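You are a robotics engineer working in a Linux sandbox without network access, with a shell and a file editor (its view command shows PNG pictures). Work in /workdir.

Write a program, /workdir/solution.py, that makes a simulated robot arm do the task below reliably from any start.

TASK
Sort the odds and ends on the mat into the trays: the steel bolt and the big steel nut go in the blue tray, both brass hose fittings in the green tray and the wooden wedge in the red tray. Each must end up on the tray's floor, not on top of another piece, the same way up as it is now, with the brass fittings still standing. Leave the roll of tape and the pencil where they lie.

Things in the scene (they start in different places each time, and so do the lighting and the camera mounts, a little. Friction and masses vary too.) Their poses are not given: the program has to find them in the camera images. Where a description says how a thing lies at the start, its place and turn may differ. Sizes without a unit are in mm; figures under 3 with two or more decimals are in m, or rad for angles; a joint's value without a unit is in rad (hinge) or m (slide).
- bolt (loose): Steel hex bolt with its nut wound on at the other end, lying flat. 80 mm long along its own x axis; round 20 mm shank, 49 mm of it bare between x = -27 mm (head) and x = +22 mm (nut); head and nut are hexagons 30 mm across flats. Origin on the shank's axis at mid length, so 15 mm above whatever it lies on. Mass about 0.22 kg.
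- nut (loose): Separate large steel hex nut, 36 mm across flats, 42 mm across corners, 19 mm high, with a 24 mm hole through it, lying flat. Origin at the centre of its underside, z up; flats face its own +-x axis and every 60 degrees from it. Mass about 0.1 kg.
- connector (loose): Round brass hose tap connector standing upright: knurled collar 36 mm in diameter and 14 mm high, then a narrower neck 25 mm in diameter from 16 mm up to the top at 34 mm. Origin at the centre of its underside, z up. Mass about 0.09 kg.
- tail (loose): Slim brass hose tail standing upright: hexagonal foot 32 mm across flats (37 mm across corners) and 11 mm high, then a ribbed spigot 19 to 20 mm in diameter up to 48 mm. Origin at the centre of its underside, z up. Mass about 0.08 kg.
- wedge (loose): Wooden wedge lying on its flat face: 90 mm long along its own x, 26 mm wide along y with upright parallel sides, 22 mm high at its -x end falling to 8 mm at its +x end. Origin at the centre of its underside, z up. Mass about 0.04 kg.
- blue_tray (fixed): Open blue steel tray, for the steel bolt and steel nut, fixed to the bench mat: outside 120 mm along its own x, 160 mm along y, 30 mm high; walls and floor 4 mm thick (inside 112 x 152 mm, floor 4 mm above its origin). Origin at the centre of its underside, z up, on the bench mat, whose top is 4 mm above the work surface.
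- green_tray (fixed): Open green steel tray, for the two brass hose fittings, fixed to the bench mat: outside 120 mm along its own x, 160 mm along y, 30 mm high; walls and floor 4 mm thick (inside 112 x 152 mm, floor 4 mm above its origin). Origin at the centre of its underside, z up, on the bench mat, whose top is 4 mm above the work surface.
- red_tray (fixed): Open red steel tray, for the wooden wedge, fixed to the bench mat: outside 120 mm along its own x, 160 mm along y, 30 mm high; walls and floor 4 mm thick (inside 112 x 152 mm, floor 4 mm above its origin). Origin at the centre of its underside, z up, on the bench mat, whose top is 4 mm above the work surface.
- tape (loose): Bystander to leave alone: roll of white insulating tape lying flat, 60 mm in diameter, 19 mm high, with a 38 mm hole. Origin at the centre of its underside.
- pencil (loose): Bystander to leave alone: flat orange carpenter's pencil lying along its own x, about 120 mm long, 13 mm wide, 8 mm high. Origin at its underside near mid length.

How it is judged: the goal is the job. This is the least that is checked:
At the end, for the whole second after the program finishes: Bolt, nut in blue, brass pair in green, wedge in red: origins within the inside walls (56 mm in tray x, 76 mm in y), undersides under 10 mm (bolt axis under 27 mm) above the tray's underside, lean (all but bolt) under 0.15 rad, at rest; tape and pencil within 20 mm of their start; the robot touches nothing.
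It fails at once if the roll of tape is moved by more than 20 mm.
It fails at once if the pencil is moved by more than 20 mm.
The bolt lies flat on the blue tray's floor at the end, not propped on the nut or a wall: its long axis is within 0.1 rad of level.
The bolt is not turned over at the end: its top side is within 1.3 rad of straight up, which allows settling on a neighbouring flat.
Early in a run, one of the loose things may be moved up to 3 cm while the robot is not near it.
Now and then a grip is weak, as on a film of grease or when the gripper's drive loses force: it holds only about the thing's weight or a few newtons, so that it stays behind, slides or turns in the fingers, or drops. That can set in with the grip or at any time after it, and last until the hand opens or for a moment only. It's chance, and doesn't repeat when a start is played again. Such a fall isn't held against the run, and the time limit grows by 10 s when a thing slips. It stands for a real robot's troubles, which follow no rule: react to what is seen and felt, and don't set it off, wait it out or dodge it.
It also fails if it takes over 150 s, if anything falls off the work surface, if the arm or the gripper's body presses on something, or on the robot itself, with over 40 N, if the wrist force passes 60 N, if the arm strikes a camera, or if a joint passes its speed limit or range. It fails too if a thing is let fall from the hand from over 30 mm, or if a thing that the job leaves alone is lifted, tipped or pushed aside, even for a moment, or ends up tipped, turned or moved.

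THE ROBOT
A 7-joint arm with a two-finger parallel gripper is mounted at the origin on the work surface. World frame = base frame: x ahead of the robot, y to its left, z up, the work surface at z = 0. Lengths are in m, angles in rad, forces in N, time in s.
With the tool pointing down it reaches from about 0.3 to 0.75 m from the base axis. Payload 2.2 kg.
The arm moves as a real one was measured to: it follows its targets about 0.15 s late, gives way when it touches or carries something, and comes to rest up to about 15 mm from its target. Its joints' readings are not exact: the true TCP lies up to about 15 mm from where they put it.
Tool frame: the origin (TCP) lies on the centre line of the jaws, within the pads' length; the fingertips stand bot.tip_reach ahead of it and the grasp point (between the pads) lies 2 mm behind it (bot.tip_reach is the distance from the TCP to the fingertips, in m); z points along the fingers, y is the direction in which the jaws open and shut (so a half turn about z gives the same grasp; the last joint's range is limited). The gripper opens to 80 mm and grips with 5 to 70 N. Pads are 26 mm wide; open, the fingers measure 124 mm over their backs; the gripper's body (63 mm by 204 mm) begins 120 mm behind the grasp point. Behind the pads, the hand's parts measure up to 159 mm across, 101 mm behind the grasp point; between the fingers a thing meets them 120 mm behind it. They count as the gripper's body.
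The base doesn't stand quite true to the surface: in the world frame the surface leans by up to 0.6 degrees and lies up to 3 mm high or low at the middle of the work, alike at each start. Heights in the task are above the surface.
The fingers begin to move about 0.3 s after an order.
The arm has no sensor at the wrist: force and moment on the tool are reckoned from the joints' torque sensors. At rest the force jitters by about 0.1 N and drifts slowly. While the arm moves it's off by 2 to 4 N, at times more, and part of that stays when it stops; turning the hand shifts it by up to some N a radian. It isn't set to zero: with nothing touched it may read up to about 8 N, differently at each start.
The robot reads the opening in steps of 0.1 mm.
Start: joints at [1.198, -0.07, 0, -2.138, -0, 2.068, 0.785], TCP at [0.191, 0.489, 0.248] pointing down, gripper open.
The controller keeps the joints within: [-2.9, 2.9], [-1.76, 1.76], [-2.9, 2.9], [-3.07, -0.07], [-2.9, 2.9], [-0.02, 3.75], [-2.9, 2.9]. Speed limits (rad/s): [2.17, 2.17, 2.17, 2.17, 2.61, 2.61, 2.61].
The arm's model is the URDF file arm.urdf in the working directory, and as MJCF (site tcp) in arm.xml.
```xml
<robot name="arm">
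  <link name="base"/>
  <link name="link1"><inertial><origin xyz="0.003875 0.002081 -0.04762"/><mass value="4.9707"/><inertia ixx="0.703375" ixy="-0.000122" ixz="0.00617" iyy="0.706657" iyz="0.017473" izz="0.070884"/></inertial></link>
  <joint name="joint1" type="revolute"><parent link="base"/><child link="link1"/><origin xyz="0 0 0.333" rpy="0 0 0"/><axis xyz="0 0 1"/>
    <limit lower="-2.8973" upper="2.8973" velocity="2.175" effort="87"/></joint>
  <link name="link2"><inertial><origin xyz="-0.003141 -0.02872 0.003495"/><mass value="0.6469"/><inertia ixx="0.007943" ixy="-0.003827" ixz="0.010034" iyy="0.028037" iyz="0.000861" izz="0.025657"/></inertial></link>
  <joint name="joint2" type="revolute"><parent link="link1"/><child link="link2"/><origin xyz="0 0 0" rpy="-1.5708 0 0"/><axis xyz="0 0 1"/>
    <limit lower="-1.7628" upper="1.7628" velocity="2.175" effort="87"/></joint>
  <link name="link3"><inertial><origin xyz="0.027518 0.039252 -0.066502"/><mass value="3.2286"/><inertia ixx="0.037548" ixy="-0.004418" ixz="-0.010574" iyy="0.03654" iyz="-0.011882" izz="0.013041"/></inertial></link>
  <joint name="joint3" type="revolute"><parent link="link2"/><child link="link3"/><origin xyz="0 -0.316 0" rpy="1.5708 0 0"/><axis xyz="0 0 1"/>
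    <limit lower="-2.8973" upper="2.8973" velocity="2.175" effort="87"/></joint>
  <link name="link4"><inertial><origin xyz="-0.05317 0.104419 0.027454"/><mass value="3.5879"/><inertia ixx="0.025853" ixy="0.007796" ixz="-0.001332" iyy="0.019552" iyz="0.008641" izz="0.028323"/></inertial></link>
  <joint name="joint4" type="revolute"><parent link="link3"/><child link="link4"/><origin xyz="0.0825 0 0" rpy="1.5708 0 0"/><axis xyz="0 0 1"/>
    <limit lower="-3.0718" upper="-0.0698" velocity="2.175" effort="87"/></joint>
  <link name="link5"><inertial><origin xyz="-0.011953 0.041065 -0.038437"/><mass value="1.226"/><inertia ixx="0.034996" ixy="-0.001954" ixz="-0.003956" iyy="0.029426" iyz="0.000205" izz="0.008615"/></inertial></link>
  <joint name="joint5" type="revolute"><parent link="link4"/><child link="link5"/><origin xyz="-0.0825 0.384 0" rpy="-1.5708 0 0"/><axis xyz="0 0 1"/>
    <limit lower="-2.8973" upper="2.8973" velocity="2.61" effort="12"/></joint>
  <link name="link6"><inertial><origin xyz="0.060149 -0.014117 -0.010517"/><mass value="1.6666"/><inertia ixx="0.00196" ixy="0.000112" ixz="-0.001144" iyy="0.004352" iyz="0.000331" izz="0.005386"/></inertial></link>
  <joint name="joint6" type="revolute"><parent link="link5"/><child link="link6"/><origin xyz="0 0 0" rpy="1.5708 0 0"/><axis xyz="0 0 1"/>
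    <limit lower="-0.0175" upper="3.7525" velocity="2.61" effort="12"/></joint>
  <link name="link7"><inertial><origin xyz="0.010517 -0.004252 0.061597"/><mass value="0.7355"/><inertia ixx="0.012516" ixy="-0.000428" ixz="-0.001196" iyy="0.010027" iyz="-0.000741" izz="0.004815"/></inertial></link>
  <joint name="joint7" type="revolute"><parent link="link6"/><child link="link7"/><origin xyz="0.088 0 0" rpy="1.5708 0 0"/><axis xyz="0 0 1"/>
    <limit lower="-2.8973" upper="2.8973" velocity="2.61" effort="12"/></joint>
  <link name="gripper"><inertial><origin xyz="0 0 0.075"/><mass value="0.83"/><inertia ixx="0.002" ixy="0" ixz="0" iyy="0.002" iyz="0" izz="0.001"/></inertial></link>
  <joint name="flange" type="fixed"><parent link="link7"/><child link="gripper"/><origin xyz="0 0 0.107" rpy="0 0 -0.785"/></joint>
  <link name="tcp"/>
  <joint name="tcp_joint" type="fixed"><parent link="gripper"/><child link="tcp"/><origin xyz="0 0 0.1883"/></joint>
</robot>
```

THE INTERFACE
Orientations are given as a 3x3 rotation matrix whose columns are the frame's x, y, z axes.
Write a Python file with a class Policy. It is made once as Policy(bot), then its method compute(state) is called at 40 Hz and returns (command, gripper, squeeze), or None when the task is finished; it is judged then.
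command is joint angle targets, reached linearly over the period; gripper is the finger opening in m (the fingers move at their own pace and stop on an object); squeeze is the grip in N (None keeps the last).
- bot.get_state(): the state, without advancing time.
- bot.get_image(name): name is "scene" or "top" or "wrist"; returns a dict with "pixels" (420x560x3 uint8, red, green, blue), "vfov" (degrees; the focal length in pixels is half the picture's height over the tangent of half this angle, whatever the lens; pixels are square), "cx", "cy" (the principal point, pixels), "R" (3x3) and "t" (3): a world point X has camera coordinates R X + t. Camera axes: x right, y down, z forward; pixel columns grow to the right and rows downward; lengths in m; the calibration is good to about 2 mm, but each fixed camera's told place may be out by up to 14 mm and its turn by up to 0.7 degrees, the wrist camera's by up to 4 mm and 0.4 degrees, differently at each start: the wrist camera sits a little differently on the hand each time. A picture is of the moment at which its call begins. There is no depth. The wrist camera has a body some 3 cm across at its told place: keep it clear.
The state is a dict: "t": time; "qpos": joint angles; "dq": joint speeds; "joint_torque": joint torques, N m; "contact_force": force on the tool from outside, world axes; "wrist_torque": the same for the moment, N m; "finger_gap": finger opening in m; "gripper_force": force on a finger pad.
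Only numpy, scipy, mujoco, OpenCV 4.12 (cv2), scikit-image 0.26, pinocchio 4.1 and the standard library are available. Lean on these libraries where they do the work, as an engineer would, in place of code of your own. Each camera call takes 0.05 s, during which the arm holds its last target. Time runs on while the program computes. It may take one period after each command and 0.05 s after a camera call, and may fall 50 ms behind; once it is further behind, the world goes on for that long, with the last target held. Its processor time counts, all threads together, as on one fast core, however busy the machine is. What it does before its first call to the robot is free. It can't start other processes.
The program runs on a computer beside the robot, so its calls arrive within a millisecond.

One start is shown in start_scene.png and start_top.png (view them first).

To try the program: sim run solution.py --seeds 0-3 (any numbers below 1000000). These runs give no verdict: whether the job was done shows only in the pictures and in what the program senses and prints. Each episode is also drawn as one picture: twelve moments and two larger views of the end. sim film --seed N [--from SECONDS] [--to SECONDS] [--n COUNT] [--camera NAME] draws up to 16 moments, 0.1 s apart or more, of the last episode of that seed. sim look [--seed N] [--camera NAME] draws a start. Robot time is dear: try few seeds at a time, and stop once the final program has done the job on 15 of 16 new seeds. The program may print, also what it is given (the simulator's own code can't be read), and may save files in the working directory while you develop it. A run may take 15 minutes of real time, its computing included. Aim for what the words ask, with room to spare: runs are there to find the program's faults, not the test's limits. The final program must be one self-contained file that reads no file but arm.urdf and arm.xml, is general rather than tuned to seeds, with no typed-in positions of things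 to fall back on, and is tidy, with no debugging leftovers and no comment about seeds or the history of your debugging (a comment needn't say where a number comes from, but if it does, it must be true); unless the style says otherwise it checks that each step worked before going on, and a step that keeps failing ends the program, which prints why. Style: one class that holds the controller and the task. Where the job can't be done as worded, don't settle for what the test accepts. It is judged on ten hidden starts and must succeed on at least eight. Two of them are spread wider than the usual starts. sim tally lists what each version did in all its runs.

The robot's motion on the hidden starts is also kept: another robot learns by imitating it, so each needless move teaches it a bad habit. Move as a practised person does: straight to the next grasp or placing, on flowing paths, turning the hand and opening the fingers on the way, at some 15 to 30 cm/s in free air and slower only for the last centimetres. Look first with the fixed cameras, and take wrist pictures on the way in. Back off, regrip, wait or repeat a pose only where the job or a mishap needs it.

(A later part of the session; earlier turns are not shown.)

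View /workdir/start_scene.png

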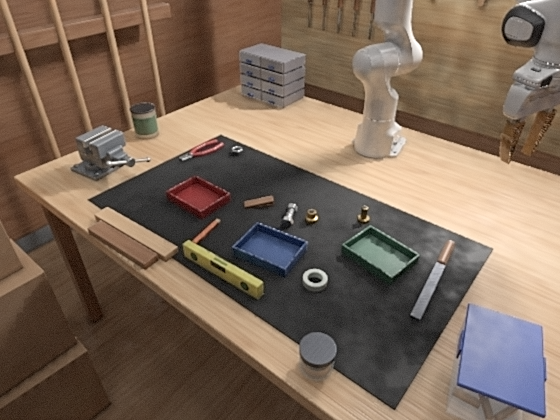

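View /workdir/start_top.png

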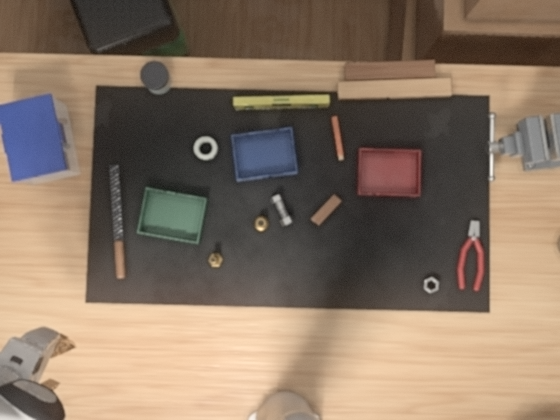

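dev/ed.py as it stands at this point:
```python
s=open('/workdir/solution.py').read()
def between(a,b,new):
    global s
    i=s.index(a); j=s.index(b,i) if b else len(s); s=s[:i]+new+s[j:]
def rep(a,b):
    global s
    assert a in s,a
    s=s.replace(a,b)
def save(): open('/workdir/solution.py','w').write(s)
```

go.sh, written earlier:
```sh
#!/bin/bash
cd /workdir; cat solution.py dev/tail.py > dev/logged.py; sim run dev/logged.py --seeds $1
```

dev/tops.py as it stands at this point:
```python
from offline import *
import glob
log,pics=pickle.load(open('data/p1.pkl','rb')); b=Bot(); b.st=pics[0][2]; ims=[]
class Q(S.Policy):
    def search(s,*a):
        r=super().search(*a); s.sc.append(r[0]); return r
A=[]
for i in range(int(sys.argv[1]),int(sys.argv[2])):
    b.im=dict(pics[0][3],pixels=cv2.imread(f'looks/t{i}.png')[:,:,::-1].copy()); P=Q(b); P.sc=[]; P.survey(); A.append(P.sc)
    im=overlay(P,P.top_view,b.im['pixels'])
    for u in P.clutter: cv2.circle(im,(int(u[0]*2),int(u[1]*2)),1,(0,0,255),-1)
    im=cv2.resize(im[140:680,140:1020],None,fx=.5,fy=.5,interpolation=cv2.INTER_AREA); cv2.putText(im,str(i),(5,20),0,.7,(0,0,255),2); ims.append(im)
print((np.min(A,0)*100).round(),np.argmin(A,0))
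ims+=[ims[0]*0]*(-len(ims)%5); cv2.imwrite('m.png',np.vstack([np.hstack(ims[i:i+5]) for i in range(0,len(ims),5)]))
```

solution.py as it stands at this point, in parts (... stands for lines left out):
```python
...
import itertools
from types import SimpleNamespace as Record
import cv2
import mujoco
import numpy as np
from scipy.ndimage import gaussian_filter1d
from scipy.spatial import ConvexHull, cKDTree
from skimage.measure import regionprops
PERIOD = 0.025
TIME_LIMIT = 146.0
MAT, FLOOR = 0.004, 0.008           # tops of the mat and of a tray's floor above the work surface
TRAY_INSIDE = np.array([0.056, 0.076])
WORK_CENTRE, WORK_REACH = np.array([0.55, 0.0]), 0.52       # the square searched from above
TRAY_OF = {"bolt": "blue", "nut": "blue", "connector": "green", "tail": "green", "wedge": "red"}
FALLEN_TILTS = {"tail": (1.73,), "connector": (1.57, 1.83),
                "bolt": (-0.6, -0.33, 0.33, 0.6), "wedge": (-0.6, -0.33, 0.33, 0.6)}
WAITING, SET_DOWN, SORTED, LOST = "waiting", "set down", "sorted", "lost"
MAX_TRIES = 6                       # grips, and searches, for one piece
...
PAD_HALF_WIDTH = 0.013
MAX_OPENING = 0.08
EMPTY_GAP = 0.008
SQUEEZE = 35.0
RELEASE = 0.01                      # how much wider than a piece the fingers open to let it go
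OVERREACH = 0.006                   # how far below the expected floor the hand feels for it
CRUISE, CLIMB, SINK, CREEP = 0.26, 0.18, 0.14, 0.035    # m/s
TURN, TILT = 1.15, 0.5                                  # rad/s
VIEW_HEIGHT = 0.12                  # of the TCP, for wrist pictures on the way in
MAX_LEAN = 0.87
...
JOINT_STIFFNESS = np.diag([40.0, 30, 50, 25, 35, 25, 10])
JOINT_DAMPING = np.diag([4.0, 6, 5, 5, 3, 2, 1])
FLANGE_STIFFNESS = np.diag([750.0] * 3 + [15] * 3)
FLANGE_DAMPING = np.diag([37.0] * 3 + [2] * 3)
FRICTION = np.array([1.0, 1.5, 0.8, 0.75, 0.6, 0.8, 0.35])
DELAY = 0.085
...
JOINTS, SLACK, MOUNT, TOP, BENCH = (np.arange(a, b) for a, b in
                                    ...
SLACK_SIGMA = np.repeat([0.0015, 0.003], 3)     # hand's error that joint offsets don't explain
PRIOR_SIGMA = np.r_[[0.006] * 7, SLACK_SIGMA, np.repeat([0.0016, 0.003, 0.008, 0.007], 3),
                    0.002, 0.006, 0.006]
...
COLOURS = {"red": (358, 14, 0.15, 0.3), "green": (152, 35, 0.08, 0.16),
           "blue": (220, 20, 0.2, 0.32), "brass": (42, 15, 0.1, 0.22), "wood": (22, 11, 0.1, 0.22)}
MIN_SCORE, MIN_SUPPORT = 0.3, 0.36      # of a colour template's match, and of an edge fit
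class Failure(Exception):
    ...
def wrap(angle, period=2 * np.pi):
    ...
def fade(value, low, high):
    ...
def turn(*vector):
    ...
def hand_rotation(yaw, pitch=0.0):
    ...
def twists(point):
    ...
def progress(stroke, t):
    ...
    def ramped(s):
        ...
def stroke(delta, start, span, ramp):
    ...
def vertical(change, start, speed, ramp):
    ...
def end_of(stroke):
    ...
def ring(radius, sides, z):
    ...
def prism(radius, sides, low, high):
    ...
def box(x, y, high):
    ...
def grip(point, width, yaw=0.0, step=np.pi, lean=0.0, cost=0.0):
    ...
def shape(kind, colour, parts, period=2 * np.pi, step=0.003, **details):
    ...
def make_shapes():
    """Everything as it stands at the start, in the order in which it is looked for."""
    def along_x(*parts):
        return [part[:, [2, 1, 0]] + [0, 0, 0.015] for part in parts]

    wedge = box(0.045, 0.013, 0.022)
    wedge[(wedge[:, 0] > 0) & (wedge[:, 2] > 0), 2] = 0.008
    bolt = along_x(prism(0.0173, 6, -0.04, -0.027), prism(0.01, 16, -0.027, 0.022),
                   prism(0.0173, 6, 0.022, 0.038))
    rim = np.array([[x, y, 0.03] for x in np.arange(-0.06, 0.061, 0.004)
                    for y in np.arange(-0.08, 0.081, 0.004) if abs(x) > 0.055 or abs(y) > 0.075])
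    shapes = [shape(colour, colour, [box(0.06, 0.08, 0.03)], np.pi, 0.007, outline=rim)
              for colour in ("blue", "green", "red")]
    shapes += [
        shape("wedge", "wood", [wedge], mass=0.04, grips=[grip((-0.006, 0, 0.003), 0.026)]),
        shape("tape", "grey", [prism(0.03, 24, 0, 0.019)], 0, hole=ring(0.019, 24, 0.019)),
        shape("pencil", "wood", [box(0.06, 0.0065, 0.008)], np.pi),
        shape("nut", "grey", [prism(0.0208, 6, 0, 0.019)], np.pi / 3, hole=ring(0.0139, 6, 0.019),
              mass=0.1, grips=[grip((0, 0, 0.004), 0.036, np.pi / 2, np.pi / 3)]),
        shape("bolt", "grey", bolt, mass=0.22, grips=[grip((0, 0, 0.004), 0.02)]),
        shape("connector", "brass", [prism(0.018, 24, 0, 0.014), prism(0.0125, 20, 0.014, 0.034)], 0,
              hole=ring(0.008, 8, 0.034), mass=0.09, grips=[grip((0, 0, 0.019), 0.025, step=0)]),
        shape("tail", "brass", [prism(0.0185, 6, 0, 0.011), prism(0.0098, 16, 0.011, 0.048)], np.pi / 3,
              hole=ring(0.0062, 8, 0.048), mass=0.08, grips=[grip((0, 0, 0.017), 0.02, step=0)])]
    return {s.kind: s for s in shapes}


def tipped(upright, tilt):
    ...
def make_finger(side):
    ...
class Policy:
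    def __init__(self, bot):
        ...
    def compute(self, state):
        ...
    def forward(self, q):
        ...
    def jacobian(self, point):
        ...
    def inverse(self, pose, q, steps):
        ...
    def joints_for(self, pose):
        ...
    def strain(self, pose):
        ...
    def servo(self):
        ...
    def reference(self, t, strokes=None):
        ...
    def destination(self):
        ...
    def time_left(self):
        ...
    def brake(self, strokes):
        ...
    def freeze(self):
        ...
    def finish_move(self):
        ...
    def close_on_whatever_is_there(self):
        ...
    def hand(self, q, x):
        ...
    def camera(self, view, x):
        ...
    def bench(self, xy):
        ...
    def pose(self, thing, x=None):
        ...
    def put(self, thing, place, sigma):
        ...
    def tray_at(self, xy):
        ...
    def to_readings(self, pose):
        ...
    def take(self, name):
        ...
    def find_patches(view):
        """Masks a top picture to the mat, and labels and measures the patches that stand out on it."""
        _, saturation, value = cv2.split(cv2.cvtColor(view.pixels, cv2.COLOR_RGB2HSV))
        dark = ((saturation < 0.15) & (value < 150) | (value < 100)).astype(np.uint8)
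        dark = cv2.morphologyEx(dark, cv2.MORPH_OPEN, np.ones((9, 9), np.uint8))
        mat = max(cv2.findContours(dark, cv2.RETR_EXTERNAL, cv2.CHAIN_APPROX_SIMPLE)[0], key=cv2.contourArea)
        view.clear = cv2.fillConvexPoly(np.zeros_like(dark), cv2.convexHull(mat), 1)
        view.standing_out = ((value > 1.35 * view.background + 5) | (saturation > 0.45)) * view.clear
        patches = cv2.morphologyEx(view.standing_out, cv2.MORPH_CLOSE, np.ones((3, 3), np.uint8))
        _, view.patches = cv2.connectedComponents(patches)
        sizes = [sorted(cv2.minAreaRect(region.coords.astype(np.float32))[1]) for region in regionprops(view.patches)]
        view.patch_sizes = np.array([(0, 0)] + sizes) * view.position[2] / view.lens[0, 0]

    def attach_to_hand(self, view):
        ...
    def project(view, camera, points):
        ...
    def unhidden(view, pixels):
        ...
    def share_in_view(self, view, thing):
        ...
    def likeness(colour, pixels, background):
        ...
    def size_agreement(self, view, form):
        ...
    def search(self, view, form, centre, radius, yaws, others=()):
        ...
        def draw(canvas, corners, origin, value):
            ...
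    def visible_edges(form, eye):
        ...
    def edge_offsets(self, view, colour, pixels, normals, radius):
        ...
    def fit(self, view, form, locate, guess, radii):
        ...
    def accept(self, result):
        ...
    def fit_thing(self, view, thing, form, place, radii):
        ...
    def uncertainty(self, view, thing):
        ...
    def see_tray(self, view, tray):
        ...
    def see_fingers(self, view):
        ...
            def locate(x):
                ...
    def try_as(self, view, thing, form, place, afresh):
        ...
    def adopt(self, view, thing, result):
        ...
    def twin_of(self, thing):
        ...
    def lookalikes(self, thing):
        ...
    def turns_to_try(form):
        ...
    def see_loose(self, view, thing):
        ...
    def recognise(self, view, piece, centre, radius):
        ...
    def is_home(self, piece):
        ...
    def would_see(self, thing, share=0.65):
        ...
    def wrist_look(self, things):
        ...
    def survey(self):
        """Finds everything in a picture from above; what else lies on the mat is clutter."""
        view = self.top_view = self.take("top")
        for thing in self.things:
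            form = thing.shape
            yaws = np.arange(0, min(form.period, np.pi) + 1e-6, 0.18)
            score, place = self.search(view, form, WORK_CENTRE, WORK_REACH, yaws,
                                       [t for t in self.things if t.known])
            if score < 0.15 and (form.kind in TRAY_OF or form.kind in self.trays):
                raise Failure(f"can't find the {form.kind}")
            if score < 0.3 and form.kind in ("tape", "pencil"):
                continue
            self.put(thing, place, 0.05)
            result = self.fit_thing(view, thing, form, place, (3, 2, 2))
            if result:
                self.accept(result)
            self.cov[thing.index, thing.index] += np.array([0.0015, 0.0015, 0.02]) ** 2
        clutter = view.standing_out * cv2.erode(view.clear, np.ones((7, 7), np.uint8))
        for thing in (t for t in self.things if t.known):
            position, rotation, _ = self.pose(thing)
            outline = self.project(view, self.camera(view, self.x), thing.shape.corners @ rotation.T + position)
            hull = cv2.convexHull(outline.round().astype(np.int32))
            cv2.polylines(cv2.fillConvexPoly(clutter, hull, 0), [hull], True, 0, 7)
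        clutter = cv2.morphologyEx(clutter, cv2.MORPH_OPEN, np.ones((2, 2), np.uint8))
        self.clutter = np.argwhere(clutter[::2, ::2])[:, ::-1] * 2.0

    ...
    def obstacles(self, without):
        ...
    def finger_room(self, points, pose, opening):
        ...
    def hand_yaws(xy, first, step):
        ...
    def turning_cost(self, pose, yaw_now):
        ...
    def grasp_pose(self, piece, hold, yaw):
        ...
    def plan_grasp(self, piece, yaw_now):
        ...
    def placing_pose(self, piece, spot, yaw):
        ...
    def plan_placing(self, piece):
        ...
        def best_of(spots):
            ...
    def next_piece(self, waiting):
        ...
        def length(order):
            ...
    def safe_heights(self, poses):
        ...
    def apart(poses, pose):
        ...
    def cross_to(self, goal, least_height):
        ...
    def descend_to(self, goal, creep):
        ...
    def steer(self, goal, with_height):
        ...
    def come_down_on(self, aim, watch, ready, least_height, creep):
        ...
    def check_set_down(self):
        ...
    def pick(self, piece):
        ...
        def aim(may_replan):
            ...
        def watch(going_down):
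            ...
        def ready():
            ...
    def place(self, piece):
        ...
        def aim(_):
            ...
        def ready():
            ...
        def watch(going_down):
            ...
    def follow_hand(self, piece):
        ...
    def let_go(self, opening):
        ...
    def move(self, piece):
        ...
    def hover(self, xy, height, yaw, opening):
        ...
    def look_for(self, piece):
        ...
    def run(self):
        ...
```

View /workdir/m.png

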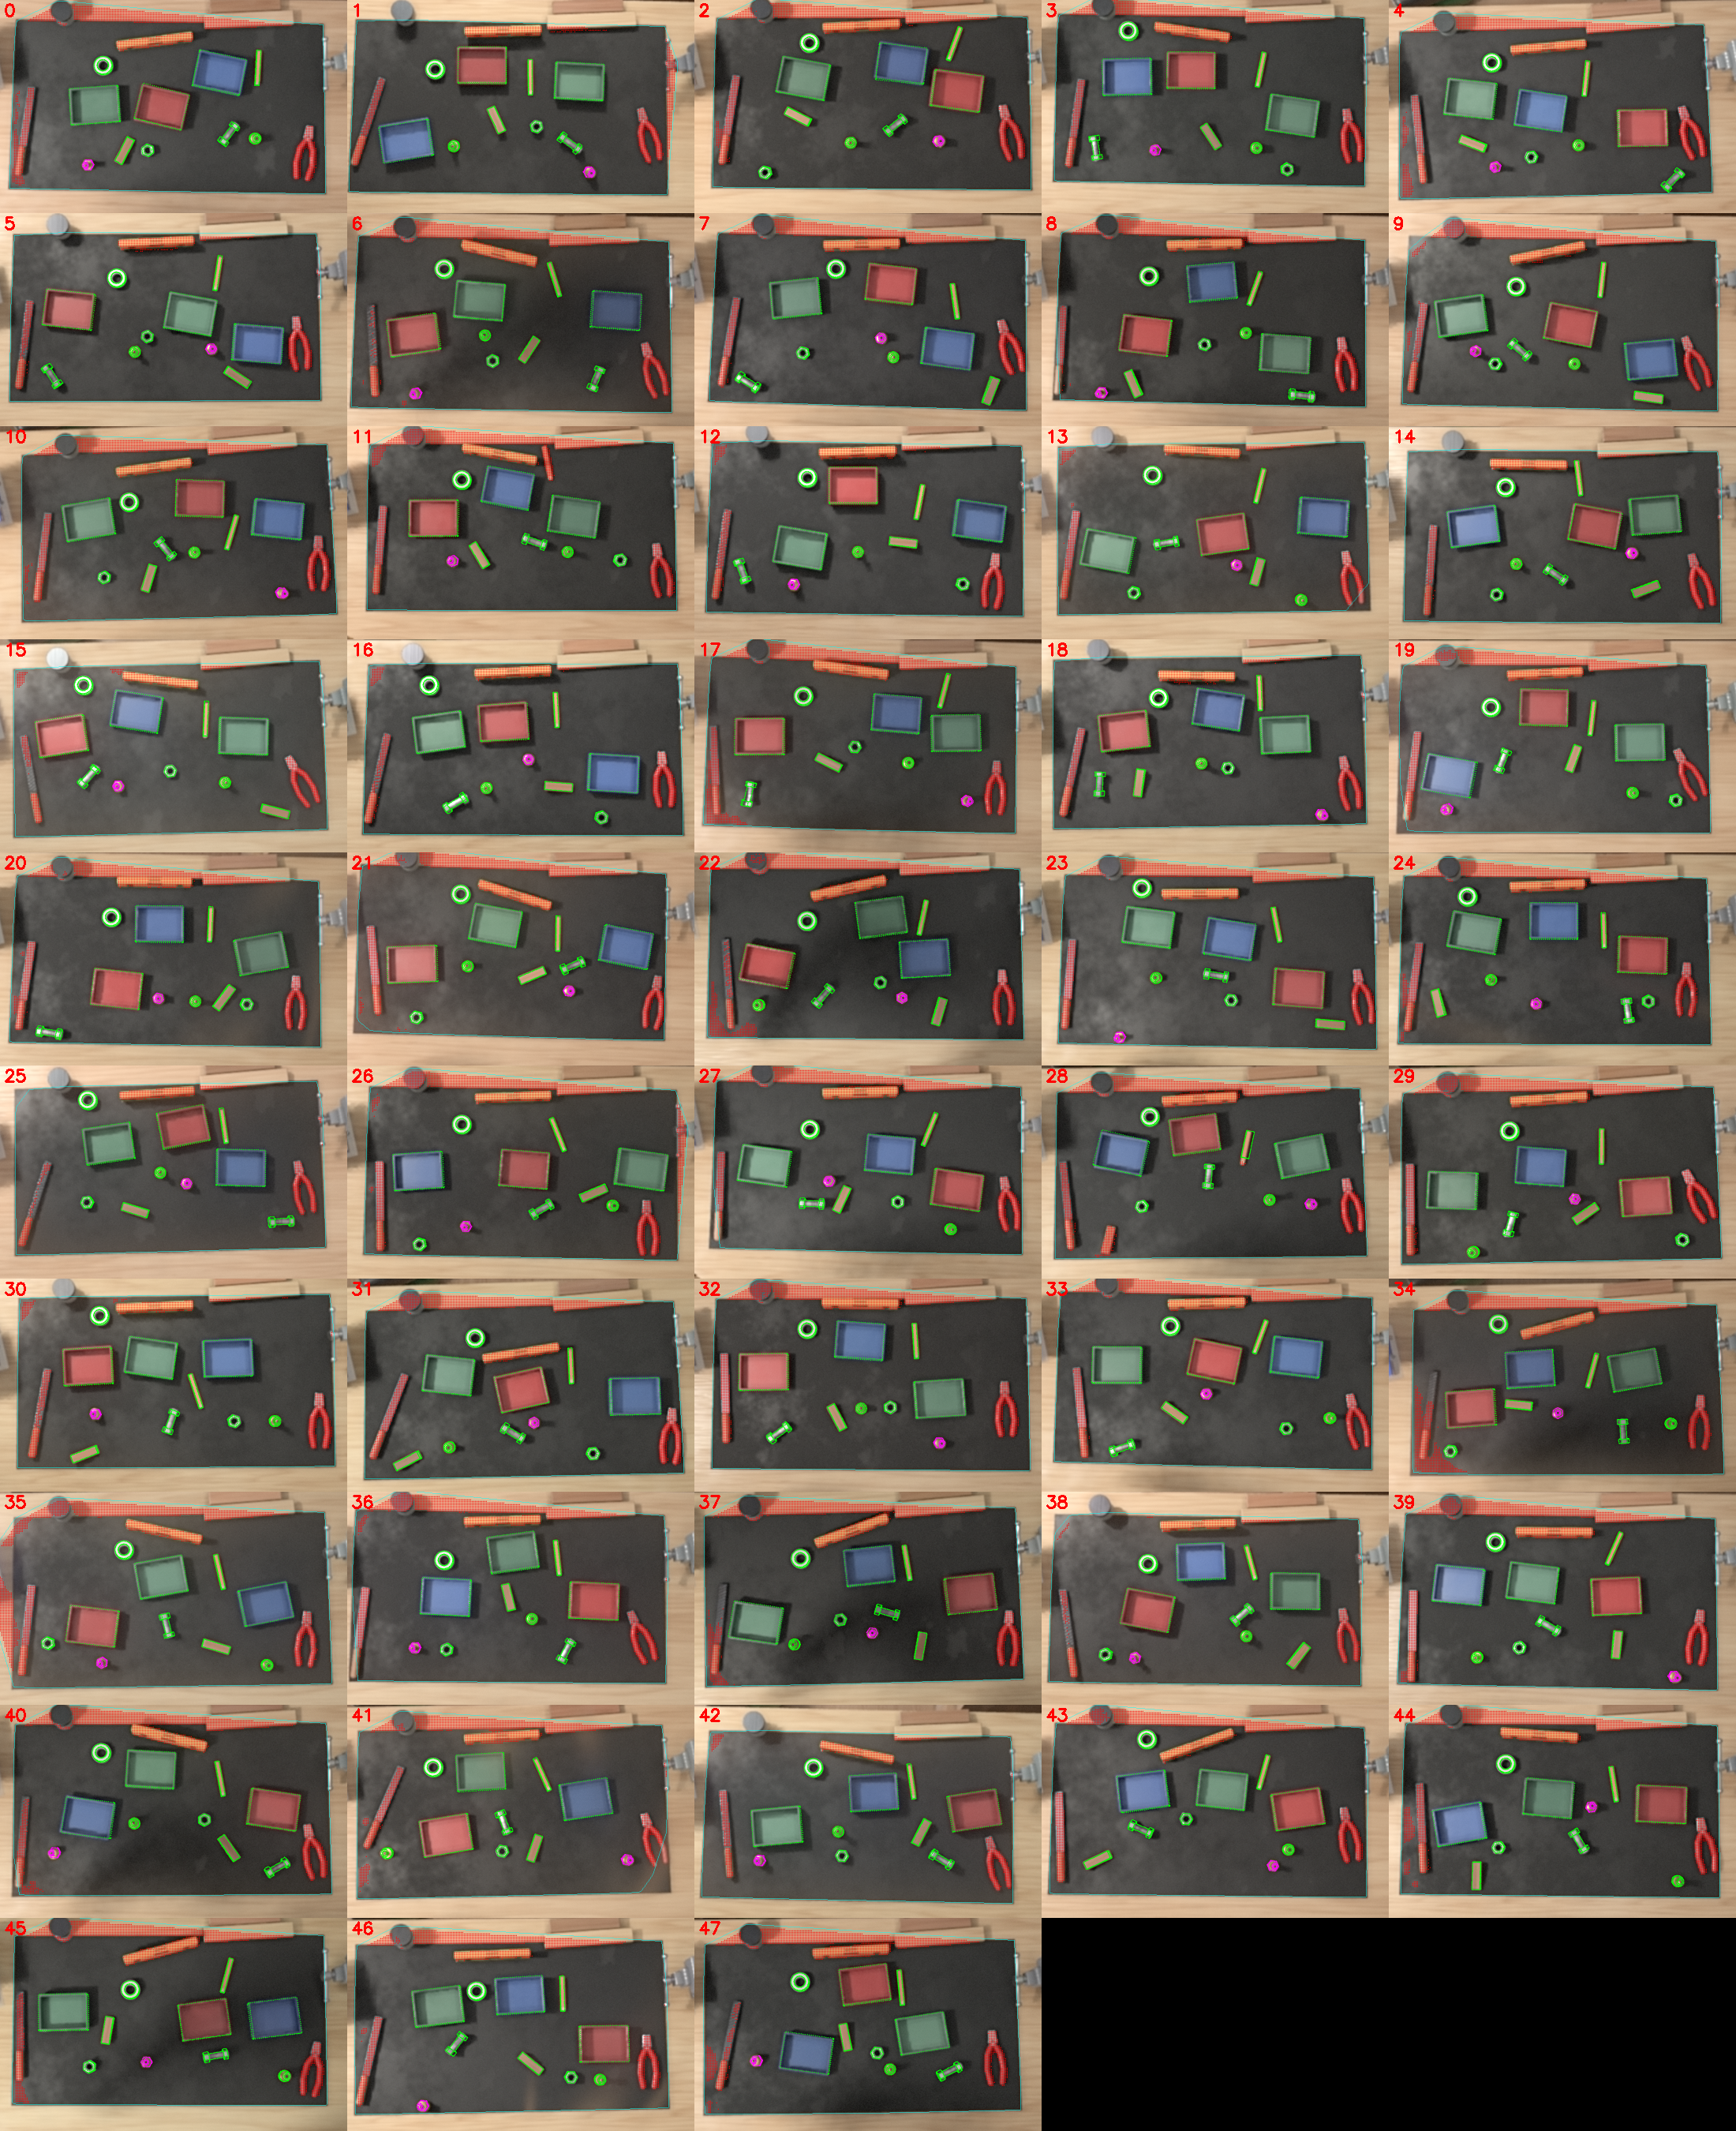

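```bash
cd /workdir; cat > dev/e1.py <<'E'
from ed import *
between("        view.standing_out = (","        _, view.patches","""        contrast = cv2.morphologyEx(value, cv2.MORPH_TOPHAT, np.ones((19, 19), np.uint8))
        view.standing_out = (((value > 1.35 * view.background + 5) & (contrast > 25) | (saturation > 0.45))
                             * cv2.erode(view.clear, np.ones((5, 5), np.uint8)))
        patches = cv2.morphologyEx(view.standing_out, cv2.MORPH_CLOSE, np.ones((3, 3), np.uint8))
""")
rep("clutter = view.standing_out * cv2.erode(view.clear, np.ones((7, 7), np.uint8))","clutter = view.standing_out.copy()")
l='        shape("wedge", "wood", [wedge], mass=0.04, grips=[grip((-0.006, 0, 0.003), 0.026)]),\n'
rep(l,""); rep('        shape("nut",',l+'        shape("nut",')
save()
t=open('dev/tops.py').read()
t=t.replace("print((np.min(A,0)*100).round(),np.argmin(A,0))","""A=np.array(A); k=np.argsort(A,0)[:4]; print(list(P.shapes)); print((np.take_along_axis(A,k,0)*100).round(),k+int(sys.argv[1]))
ims=[ims[i] for i in sorted(set(k[:3,4:].ravel()))]""")
open('dev/tops.py','w').write(t)
E
python dev/e1.py; for s in $(seq 48 119); do f=$(sim look --seed $s --camera top | awk '{print $2}'); mv $f looks/t$s.png; done; python dev/tops.py 0 120; dev/go.sh 1-3
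```

View /workdir/m.png

```text
['blue', 'green', 'red', 'tape', 'pencil', 'wedge', 'nut', 'bolt', 'connector', 'tail']
[[62. 82. 83. 64. 33. 53. 41. 31. 51. 48.]
 [72. 82. 85. 67. 47. 54. 64. 33. 60. 51.]
 [77. 83. 85. 67. 50. 59. 65. 34. 62. 52.]
 [78. 84. 85. 67. 51. 59. 66. 35. 62. 54.]] [[ 66  69  79  65 107  47  79  43  90  90]
 [115  72  60  39  47  61  29  25  83  54]
 [ 79  81  68  77 111   8  77  76  93  35]
 [ 19  25  73  40 103   7 109  81  23   2]]
seed 1: ran (33.12 s, 0.34 s of it while the program computed)
  peaks (forces smoothed over 0.04 s; joint_speed as a share of its limit): {'wrist_N': 6.88, 'joint_speed': 0.54}
  printed:
    3.44 pick tail True seen 3 gap 16.1 F 35 inhand [-0.1  0.8 35.6]
    9.89 pick connector True seen 2 gap 21.6 F 35 inhand [-1.6  0.  37. ]
    15.52 pick bolt True seen 3 gap 17.0 F 35 inhand [-0.1 -0.3 22.4]
    21.94 pick wedge True seen 3 gap 23.8 F 35 inhand [ 5.4  1.9 21.3]
    27.52 pick nut True seen 2 gap 33.7 F 35 inhand [-0.   1.1 22.3]
    All five pieces were seen in their trays.
    data/r8095.pkl pics 25 bench [-0.6  1.2 -3.3] mount [ 1.2  0.5  3.9  4.   1.  -0.4]
seed 2: ran (32.9 s, 0.35 s of it while the program computed)
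  peaks (forces smoothed over 0.04 s; joint_speed as a share of its limit): {'wrist_N': 6.51, 'joint_speed': 0.55}
  printed:
    2.92 pick nut True seen 3 gap 33.5 F 35 inhand [ 0.2  0.9 22.7]
    9.45 pick bolt True seen 3 gap 17.0 F 35 inhand [-0.4  0.  22. ]
    14.95 pick tail True seen 3 gap 16.0 F 35 inhand [-0.4  0.4 34.9]
    20.90 pick wedge True seen 5 gap 23.5 F 35 inhand [ 5.8  0.6 21.6]
    27.12 pick connector True seen 3 gap 21.2 F 35 inhand [-0.5  1.2 36.8]
    All five pieces were seen in their trays.
    data/r75932.pkl pics 31 bench [ 0.8  2.9 -5.4] mount [-0.2 -1.7 -1.8  2.5 -1.3  0.3]
seed 3: ran (35.62 s, 0.34 s of it while the program computed)
  peaks (forces smoothed over 0.04 s; joint_speed as a share of its limit): {'wrist_N': 6.43, 'joint_speed': 0.56}
  printed:
    3.04 pick bolt True seen 3 gap 17.0 F 35 inhand [ 1.   0.3 22.9]
    9.19 pick tail True seen 2 gap 16.0 F 35 inhand [ 0.2  0.6 35.2]
    15.02 pick connector True seen 2 gap 21.1 F 35 inhand [ 0.3  0.3 36.9]
    15.32 place connector False
    The connector isn't in the hand at 15.4 s; looking for it.
    16.69 recognise connector wrist True tilt 0.0 at [ 0.412 -0.167  0.037] None
    19.22 pick connector False seen 5 gap 24.2 F 1 inhand [ 0.6  0.8 37.2]
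    The connector isn't in the hand at 19.2 s; looking for it.
    20.19 recognise connector wrist True tilt 0.0 at [ 0.412 -0.167  0.006] None
    22.72 pick connector False seen 8 gap 24.3 F 1 inhand [ 0.7  0.9 37. ]
    The connector isn't in the hand at 22.7 s; looking for it.
    23.69 recognise connector wrist True tilt 0.0 at [ 0.412 -0.168 -0.007] None
    26.22 pick connector False seen 11 gap 24.3 F 1 inhand [ 0.6  1.2 37. ]
    The connector isn't in the hand at 26.2 s; looking for it.
    27.19 recognise connector wrist True tilt 0.0 at [ 0.412 -0.168  0.014] None
    29.72 pick connector False seen 14 gap 24.2 F 1 inhand [ 0.6  1.1 36.9]
    The connector isn't in the hand at 29.7 s; looking for it.
    30.69 recognise connector wrist True tilt 0.0 at [ 0.412 -0.168 -0.001] None
    33.22 pick connector False seen 17 gap 24.2 F 1 inhand [ 0.4  1.2 36.9]
    The connector isn't in the hand at 33.2 s; looking for it.
    34.19 recognise connector wrist True tilt 0.0 at [ 0.412 -0.168  0.023] None
    Stopped: the connector isn't in its tray after 6 tries
    data/r31327.pkl pics 30 bench [ 1.9  2.8 -7. ] mount [ 0.6  0.3  0.3  1.  -0.6 -0.3]
seed 1 drawn, picture: /workdir/pics/film_7_1.png
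seed 2 drawn, picture: /workdir/pics/film_7_2.png
seed 3 drawn, picture: /workdir/pics/film_7_3.png
3 run
```

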